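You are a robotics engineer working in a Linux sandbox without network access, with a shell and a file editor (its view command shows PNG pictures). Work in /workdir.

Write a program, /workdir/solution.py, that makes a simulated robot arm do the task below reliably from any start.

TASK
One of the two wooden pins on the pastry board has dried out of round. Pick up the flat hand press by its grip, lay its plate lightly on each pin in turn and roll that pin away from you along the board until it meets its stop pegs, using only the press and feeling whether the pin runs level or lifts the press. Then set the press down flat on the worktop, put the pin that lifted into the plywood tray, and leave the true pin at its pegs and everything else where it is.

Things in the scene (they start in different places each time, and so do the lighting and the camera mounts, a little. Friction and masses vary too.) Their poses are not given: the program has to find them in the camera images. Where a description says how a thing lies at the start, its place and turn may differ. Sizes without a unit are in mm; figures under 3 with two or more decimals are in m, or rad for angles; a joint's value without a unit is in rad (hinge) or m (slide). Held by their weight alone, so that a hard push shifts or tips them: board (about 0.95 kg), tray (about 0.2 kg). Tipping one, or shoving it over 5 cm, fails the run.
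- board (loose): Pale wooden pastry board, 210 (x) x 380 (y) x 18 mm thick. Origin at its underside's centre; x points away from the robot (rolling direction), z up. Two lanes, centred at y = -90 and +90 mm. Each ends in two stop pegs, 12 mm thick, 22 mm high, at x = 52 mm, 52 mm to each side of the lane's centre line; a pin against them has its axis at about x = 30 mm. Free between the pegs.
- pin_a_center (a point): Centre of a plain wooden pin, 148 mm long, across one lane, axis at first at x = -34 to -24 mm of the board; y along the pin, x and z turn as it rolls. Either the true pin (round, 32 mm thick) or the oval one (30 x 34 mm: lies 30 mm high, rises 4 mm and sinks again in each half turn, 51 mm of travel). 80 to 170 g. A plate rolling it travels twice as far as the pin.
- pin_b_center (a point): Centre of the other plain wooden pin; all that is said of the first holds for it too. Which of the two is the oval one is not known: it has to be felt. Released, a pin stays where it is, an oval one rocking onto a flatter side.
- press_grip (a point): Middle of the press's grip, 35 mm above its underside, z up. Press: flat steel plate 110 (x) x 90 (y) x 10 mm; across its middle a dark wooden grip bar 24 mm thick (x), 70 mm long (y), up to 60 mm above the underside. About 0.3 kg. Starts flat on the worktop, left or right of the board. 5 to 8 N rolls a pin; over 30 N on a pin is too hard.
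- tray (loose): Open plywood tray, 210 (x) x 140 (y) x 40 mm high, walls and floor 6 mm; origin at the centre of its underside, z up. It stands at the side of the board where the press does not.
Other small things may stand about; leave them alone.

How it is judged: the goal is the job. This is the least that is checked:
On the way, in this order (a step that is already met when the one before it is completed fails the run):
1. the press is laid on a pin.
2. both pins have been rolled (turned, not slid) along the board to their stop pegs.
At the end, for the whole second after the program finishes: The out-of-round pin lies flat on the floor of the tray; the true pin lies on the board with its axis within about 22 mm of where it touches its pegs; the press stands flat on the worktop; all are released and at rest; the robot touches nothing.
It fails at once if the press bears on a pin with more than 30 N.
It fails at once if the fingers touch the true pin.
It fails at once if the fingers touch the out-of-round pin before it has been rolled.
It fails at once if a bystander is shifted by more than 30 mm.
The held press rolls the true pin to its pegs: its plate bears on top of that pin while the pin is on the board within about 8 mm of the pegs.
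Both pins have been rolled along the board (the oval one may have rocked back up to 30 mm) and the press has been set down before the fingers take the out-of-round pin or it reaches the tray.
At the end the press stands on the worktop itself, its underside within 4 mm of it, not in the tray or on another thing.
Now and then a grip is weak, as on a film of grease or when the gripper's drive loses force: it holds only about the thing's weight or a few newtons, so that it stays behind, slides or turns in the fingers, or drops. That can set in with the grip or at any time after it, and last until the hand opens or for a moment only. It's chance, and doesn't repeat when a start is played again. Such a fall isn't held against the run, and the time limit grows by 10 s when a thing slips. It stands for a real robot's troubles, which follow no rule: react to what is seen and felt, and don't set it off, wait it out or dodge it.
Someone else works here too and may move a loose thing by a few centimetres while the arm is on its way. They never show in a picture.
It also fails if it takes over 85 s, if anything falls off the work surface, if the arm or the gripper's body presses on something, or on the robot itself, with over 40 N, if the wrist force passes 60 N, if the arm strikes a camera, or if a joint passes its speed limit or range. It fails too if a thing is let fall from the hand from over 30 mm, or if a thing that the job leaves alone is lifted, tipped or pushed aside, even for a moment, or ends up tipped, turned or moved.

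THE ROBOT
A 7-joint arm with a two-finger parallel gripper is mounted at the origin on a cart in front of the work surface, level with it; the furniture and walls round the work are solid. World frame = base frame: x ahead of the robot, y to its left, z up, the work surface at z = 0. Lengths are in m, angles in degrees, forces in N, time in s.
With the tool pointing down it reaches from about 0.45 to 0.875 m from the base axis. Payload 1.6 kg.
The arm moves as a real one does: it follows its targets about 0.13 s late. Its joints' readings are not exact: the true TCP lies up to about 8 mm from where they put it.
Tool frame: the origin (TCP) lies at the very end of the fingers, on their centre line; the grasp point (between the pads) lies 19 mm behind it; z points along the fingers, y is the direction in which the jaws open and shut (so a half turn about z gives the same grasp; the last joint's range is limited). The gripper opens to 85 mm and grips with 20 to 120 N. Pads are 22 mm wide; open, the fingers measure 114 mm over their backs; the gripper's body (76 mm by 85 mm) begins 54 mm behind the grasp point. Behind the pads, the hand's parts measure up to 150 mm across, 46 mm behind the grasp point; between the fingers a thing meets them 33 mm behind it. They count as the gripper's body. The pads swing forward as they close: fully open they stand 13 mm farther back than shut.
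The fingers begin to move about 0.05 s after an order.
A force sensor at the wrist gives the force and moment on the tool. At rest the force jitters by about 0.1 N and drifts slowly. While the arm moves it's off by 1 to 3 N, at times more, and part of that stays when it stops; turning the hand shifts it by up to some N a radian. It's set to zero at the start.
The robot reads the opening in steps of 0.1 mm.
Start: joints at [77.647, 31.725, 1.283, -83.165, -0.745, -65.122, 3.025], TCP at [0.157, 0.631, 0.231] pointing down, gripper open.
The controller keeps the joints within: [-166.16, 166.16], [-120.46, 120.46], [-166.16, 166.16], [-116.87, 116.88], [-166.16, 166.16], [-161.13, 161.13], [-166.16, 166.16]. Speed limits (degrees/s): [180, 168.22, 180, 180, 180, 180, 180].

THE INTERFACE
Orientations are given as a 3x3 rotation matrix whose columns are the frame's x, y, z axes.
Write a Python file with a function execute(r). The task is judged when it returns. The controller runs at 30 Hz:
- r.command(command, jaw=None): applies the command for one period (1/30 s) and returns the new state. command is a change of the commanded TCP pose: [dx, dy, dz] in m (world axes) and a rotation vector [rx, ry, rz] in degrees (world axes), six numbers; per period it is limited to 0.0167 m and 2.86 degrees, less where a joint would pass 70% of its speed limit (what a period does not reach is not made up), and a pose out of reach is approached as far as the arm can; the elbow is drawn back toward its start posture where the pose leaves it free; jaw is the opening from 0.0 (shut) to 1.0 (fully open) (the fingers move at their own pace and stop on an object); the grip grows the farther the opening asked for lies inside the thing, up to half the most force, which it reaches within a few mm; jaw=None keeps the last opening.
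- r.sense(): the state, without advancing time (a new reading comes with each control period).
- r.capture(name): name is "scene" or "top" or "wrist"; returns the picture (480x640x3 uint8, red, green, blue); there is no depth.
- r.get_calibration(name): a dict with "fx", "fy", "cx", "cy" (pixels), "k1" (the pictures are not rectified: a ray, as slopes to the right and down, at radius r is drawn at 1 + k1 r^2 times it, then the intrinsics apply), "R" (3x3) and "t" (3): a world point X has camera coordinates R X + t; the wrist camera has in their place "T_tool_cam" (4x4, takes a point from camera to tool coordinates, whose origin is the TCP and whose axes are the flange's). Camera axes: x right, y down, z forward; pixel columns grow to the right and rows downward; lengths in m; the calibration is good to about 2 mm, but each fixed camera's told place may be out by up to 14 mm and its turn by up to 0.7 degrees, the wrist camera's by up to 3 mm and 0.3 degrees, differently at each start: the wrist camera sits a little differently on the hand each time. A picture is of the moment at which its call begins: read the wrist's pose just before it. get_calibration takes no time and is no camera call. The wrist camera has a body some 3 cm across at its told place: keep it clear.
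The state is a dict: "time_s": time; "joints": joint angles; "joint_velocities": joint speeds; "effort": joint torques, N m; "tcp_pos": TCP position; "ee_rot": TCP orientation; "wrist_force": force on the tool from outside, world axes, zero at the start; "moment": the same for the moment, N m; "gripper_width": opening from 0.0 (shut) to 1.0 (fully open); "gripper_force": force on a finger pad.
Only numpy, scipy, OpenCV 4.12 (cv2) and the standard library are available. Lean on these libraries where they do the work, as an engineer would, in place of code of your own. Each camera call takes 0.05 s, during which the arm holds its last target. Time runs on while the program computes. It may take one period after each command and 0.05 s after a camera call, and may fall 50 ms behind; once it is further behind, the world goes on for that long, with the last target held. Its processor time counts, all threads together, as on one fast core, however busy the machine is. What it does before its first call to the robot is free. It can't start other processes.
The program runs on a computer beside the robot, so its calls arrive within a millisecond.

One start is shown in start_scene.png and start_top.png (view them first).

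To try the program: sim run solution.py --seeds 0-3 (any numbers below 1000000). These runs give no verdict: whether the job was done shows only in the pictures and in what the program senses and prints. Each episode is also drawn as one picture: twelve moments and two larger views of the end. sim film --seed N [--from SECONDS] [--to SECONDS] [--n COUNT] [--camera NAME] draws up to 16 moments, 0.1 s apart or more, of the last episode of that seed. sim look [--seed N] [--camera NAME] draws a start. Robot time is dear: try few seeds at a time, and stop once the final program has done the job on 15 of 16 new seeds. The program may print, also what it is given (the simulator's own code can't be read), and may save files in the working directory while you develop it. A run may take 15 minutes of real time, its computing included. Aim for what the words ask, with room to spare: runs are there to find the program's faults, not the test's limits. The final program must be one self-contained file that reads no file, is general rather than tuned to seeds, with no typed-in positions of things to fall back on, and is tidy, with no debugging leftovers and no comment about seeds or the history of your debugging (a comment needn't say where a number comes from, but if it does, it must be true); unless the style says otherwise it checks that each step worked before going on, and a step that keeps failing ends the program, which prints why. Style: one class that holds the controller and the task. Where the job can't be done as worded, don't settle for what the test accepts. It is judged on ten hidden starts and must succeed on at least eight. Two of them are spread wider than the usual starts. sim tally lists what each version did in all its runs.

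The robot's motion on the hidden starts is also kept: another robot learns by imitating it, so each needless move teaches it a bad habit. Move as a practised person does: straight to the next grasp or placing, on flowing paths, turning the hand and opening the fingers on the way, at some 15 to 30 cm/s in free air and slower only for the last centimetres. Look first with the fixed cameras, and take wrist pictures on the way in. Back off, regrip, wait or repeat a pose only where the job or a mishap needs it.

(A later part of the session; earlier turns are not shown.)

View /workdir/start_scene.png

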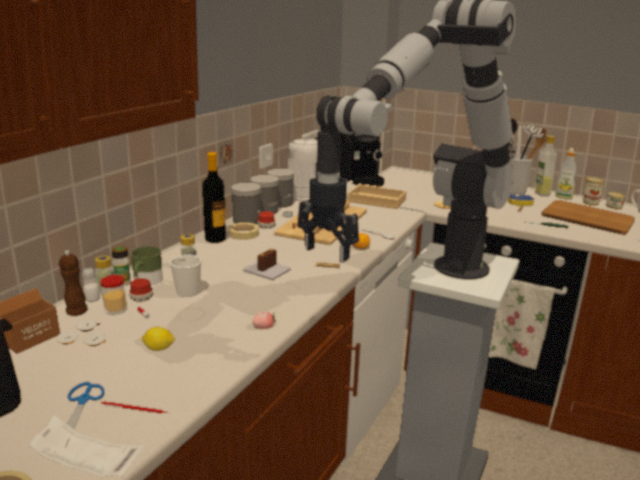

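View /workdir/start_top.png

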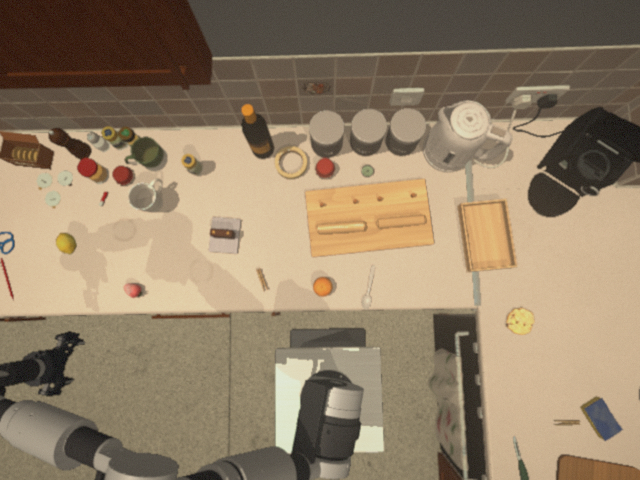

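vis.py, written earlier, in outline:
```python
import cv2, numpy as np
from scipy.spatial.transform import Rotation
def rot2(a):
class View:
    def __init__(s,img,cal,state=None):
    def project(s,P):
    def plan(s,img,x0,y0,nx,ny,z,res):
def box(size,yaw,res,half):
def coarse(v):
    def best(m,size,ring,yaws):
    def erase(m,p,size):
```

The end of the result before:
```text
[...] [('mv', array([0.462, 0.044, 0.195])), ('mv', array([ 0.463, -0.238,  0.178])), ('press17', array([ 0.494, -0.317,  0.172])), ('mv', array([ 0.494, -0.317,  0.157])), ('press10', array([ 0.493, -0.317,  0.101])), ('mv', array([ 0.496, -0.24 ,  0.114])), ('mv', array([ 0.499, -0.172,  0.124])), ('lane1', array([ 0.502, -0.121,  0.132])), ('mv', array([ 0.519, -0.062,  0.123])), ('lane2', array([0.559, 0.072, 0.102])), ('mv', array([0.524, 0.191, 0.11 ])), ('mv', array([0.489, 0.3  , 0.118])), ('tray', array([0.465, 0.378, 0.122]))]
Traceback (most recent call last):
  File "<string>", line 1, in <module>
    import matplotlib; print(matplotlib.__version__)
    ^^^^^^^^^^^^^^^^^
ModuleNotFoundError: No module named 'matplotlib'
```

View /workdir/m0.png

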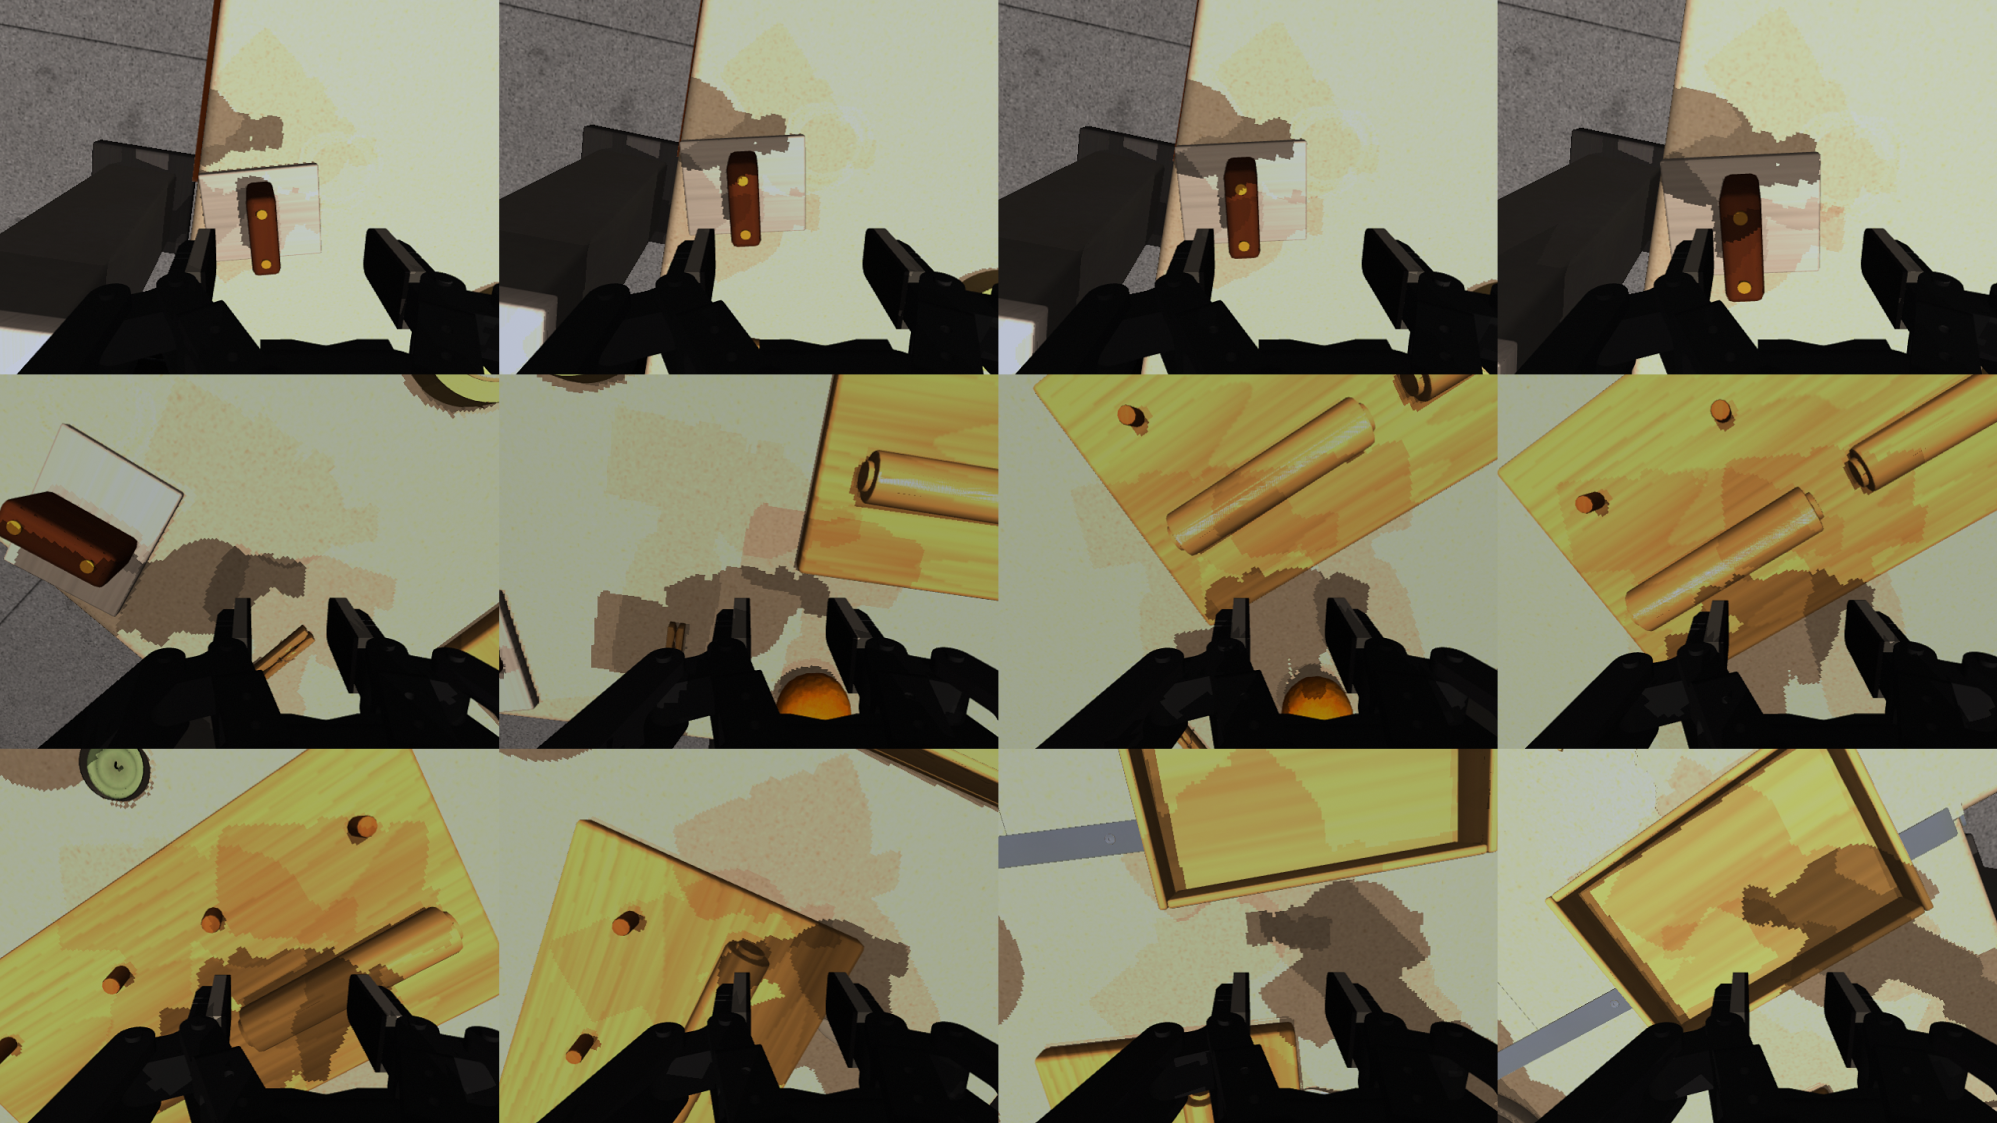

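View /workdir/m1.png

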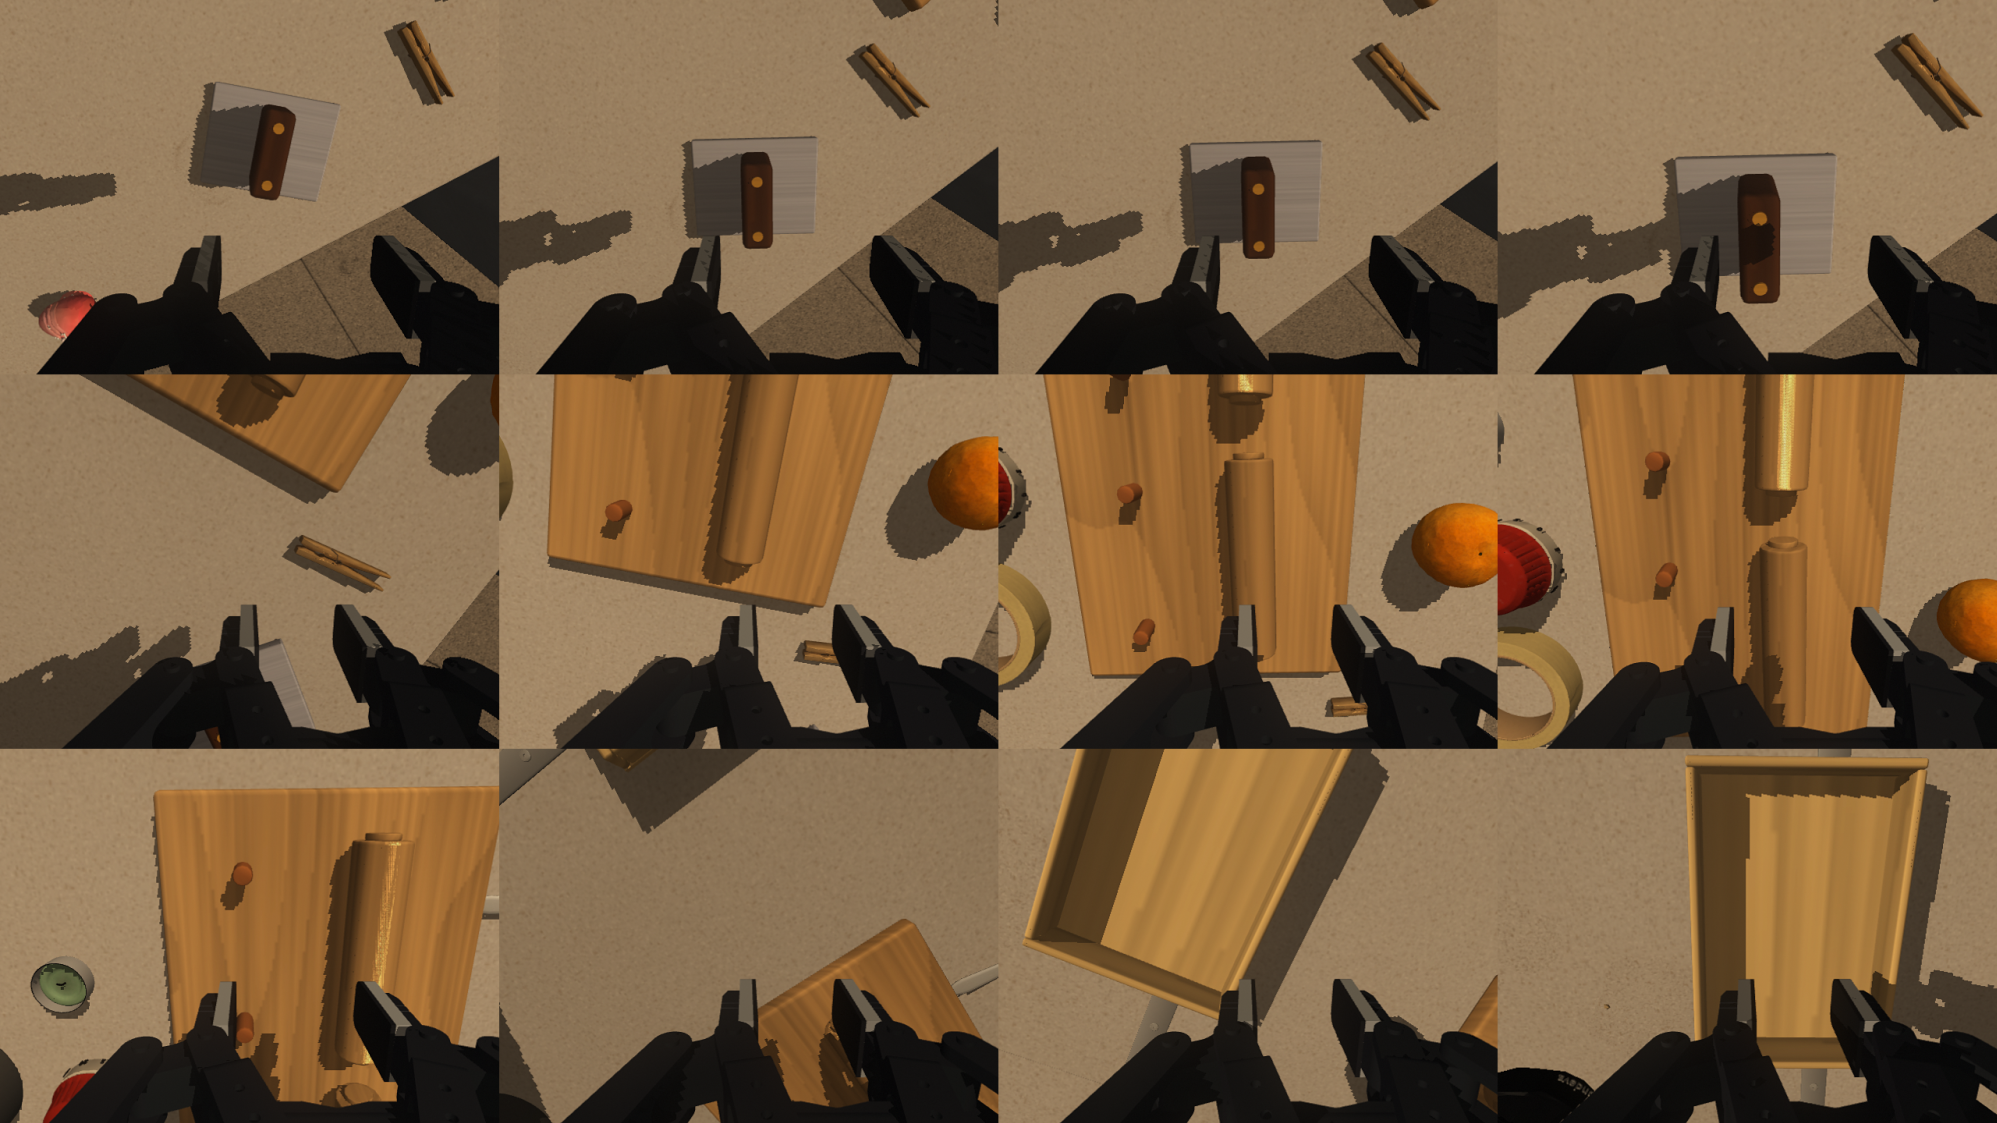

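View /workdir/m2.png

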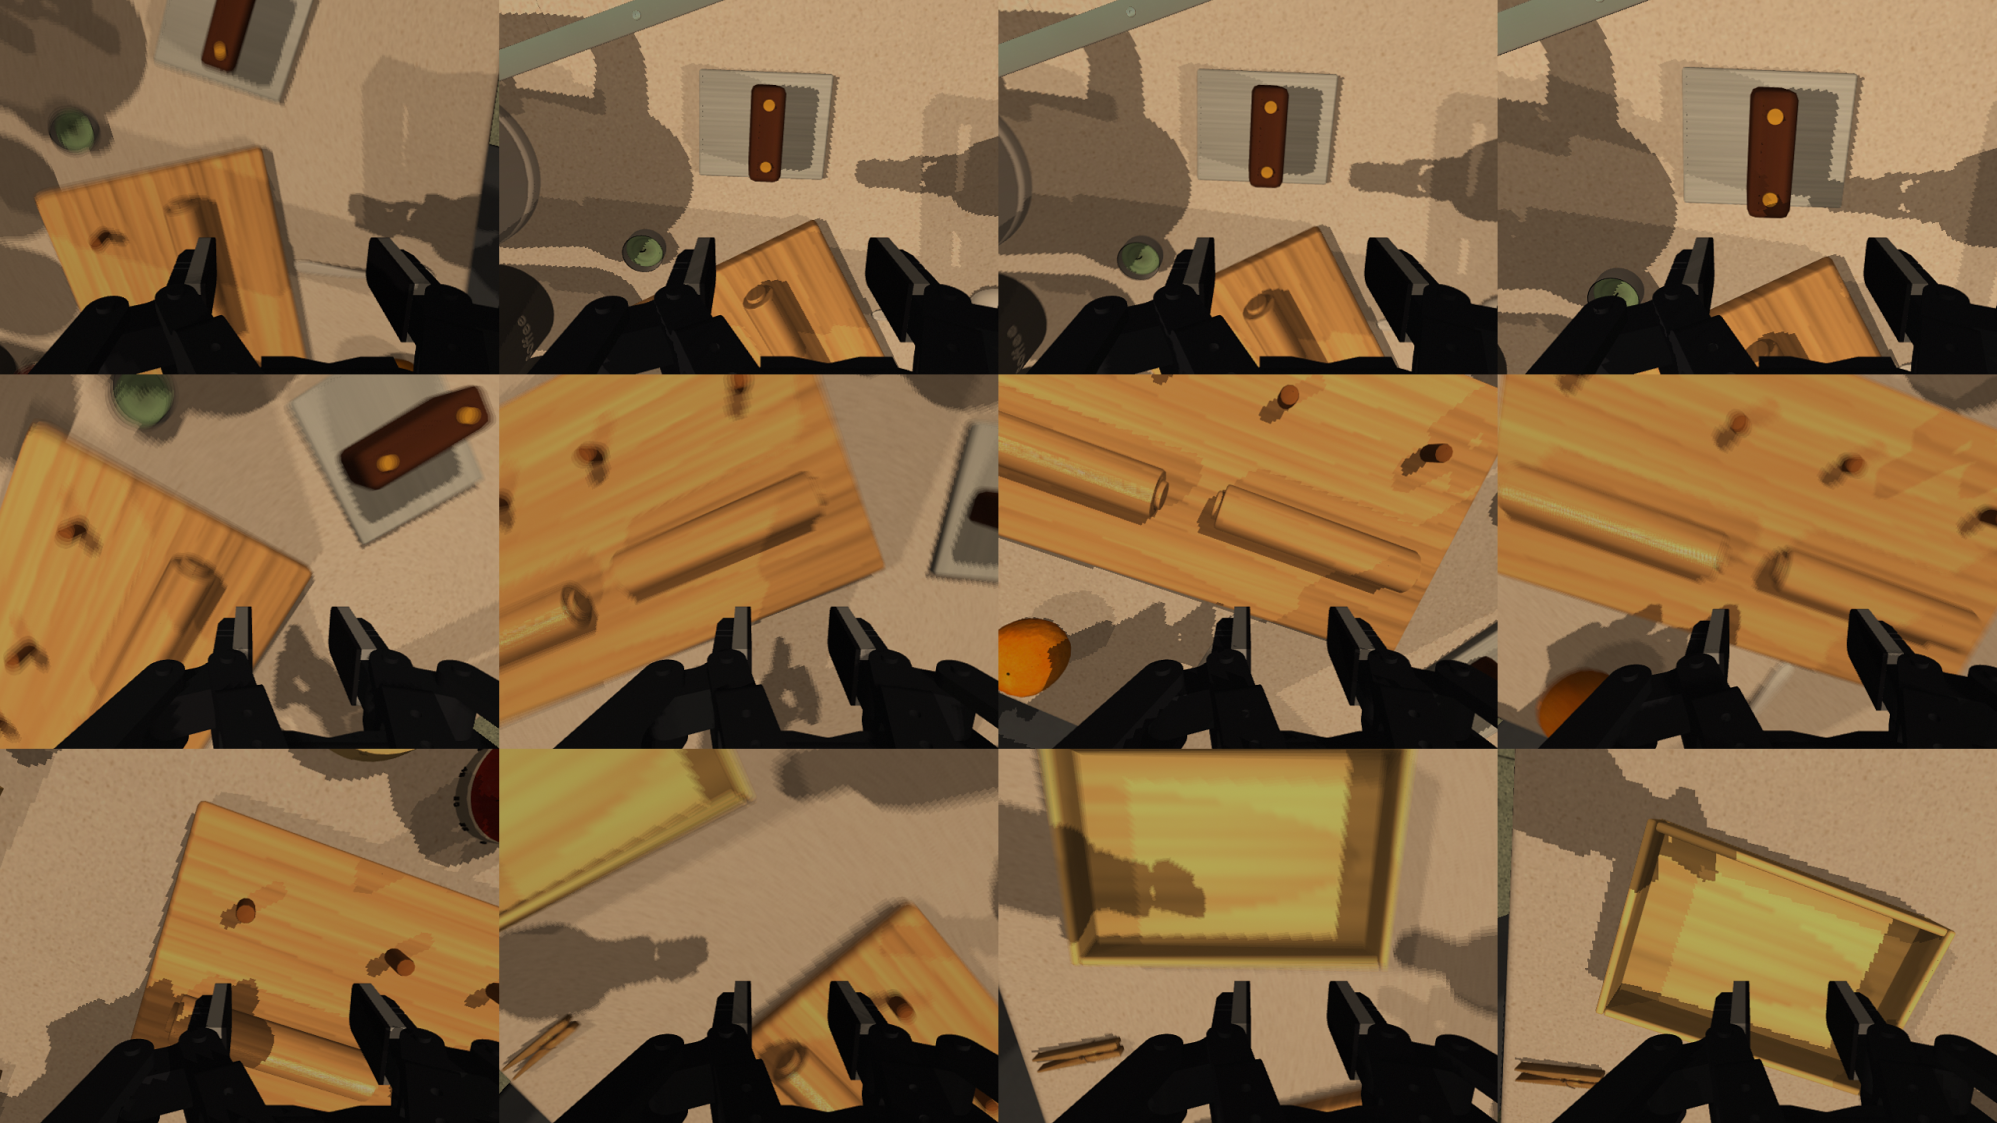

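```bash
cd /workdir; cat > plot.py <<'E'
import cv2,numpy as np
COL=[(0,0,220),(0,150,0),(220,0,0),(0,150,220),(150,0,150),(0,0,0)]
def panel(x,ys,title,w=950,h=230):
    im=np.full((h,w,3),255,np.uint8); x=np.asarray(x,float); ys=np.asarray(ys,float).reshape(len(x),-1)
    lo,hi=np.nanmin(ys),np.nanmax(ys); hi=max(hi,lo+1e-6); X=lambda v:50+(v-x.min())/(np.ptp(x)+1e-9)*(w-60); Y=lambda v:h-20-(v-lo)/(hi-lo)*(h-35)
    def ticks(a,b,n):
        s=10**np.floor(np.log10((b-a)/n+1e-12)); s*=[k for k in(1,2,5,10) if (b-a)/(s*k)<=n][0]; return np.arange(np.ceil(a/s),b/s+1e-9)*s
    for v in ticks(lo,hi,8): cv2.line(im,(50,int(Y(v))),(w,int(Y(v))),(225,)*3); cv2.putText(im,'%.4g'%v,(2,int(Y(v))+4),0,.38,(0,0,0))
    for v in ticks(x.min(),x.max(),18): cv2.line(im,(int(X(v)),0),(int(X(v)),h-20),(225,)*3); cv2.putText(im,'%.4g'%v,(int(X(v))-8,h-5),0,.38,(0,0,0))
    for k in range(ys.shape[1]): cv2.polylines(im,[(np.c_[X(x),Y(ys[:,k])]*16).astype(np.int32)],False,COL[k%6],1,cv2.LINE_AA,4)
    cv2.putText(im,title,(55,12),0,.45,(0,0,0)); return im
E
cat > t4.py <<'E'
import pickle,glob
from plot import *
cols=[]
for f in sorted(glob.glob('data/p1*'))[1:]:
    d=pickle.load(open(f,'rb')); L=d['log']; g=lambda k:np.array([s[k] for c,s in L]); t=g('time_s'); c=np.array([c for c,s in L])
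    R=g('ee_rot'); yaw=np.unwrap(np.arctan2(R[:,1,0],R[:,0,0]))
    cols.append(np.vstack([panel(t,g('wrist_force'),'F'),panel(t,g('moment'),'M'),panel(t,(g('tcp_pos')-c[:,:3])*1000,'err mm'),panel(t,np.degrees(np.c_[yaw,c[:,3]]),'yaw'),panel(t,np.degrees(R[:,:2,2]),'tilt'),panel(t,g('joints'),'q'),panel(t,g('gripper_width')*85,'w')]))
cv2.imwrite('m.png',np.hstack(cols))
E
python3 t4.py
```

View /workdir/m.png

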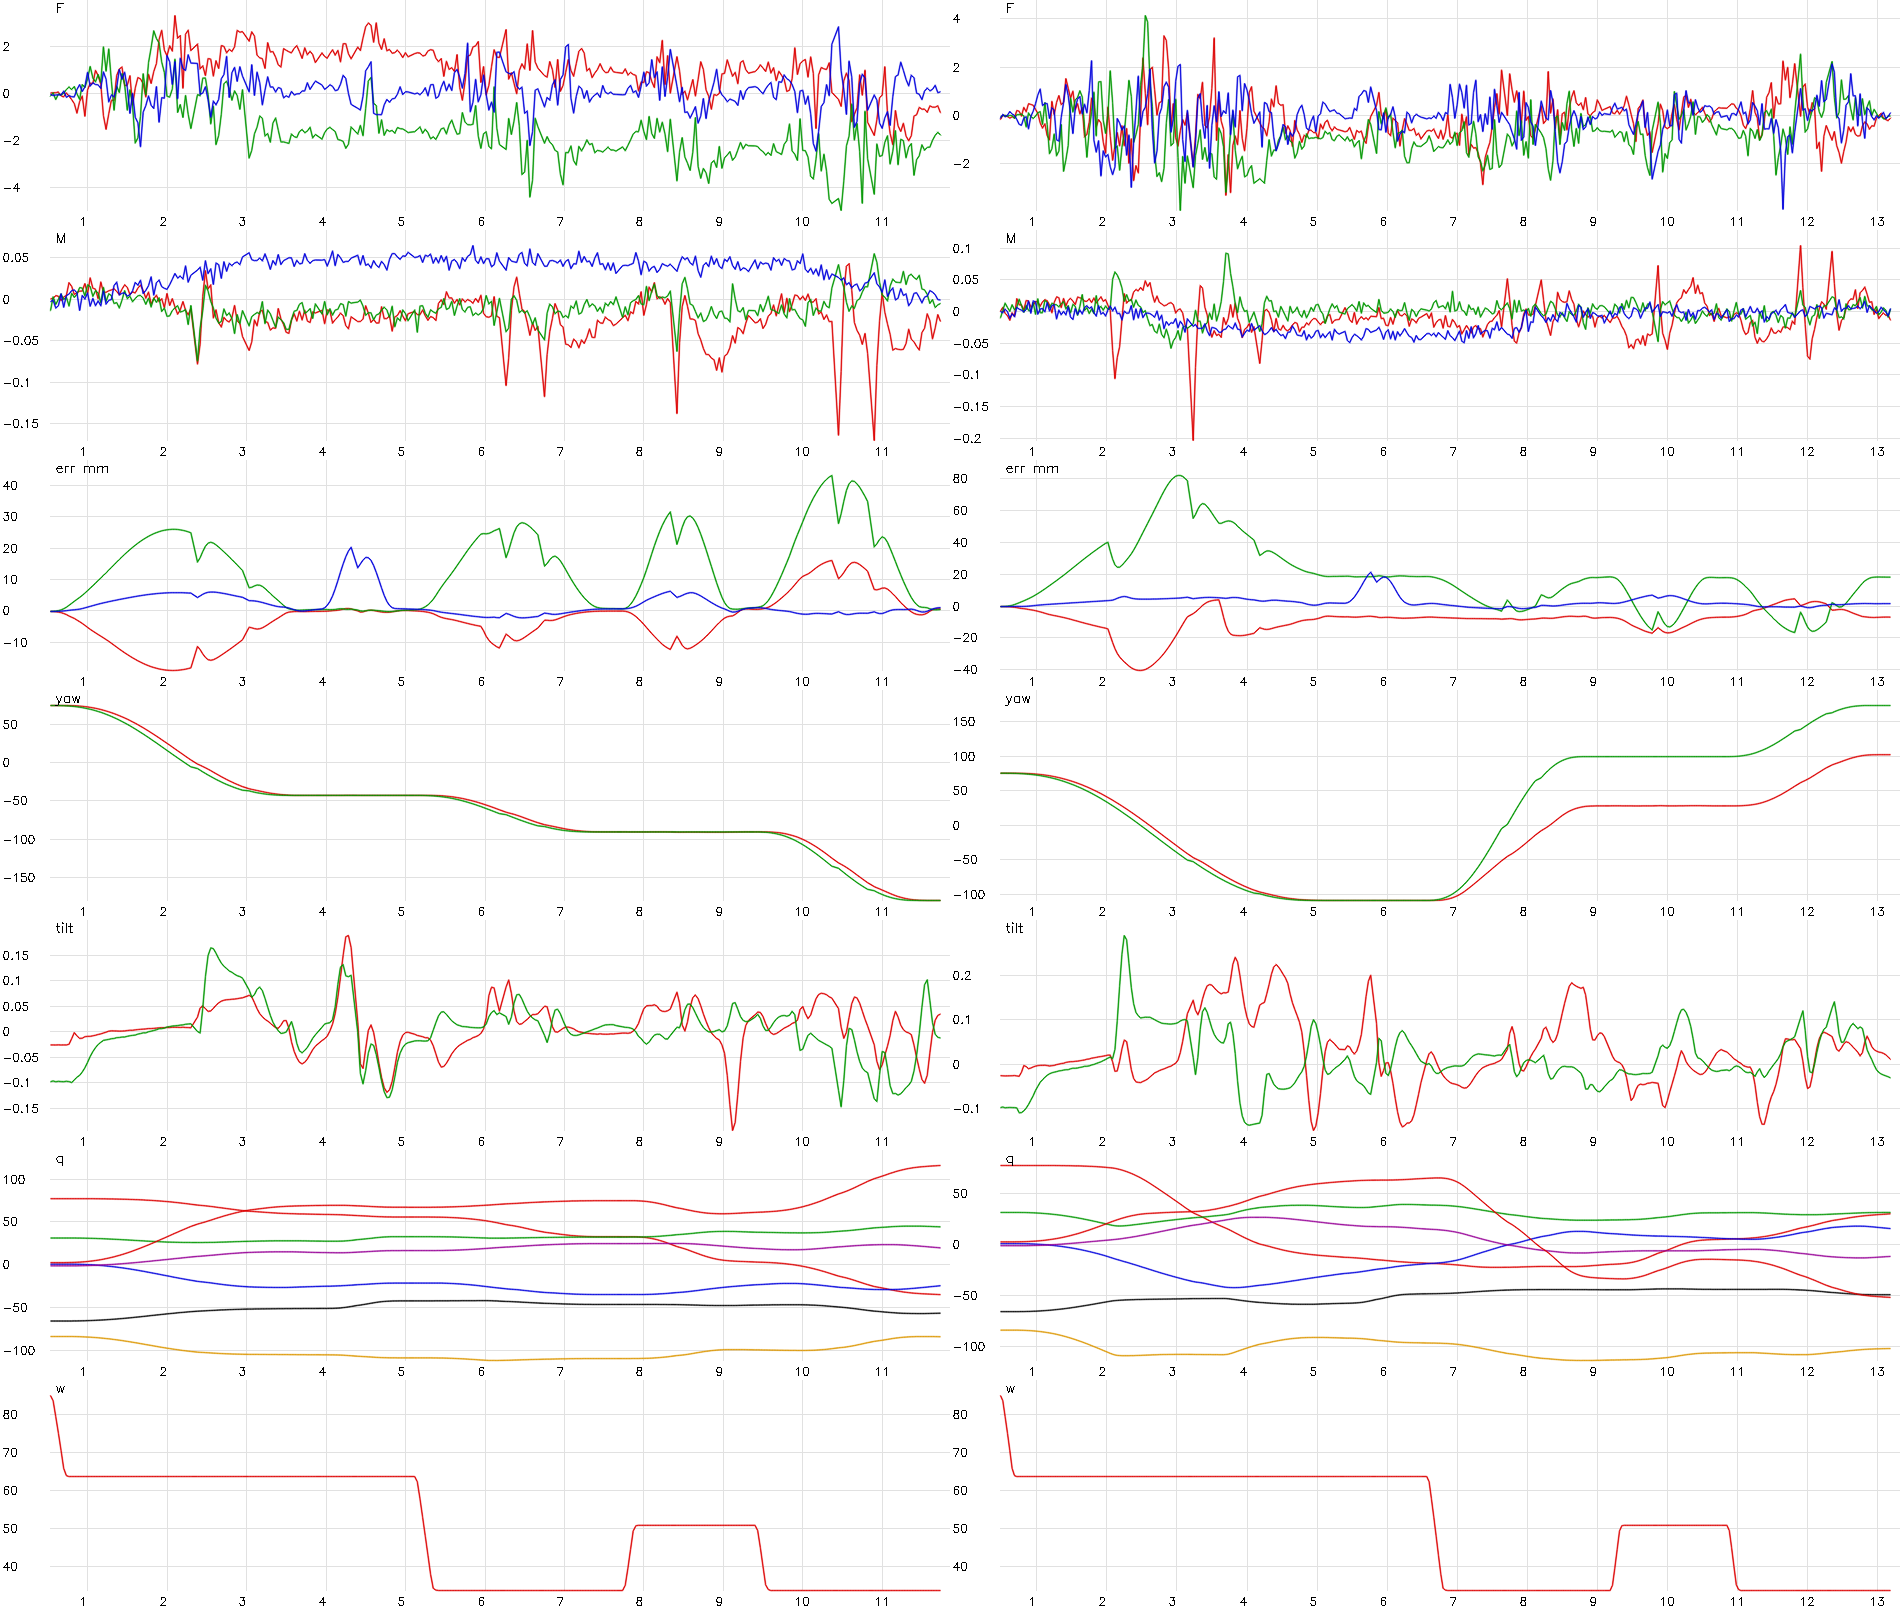

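```bash
cd /workdir; cat > t5.py <<'E'
import pickle,glob,cv2,numpy as np
from vis import *
from scipy.optimize import least_squares
# arm reach + rivet geometry
Q=[];P=[]
for f in sorted(glob.glob('data/p1*')):
    d=pickle.load(open(f,'rb'))
    for c,s in d['log']: Q.append(s['joints']);P.append(s['tcp_pos'])
Q=np.array(Q);P=np.array(P)
res=lambda p:np.hypot(np.hypot(P[:,0],P[:,1]),P[:,2]+p[0])-np.sqrt(p[1]+p[2]*np.cos(np.radians(Q[:,3])+p[3]))
o=least_squares(res,[0,.3,.3,0]);print(o.x,np.abs(o.fun).max())
p=o.x; dmin=np.sqrt(p[1]+p[2]*np.cos(np.radians(-116.87)+p[3])); print([ (z,np.sqrt(dmin**2-(z+p[0])**2)) for z in (0.02,.07,.12,.2)])
rows=[]
for f in sorted(glob.glob('data/p1*')):
    d=pickle.load(open(f,'rb')); row=[]
    for tag,s,im in d['pics'][1:5]:
        v=View(im,d['cal']['wrist'],s); p=d['p']
        a=v.plan(im,p[1]-.08,p[2]-.08,240,240,.06,.16/240); L=np.log(a.astype(np.float32)+3)
        g=lambda a,lo,hi:cv2.cvtColor(np.clip((a-lo)/(hi-lo)*255,0,255).astype(np.uint8),cv2.COLOR_GRAY2BGR)
        row+= [a[...,::-1],g(L[...,1]-L[...,0],-1,.1)]
    rows.append(np.hstack(row))
cv2.imwrite('m.png',np.vstack(rows))
E
python3 t5.py
```

View /workdir/m.png

```text
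[ 0.03816135  1.08414507  0.84623799 -0.91750689] 0.053909845701006875
[(0.02, np.float64(0.49885728122826056)), (0.07, np.float64(0.49045127364658875)), (0.12, np.float64(0.47668261622244035)), (0.2, np.float64(0.44217700106184304))]
```

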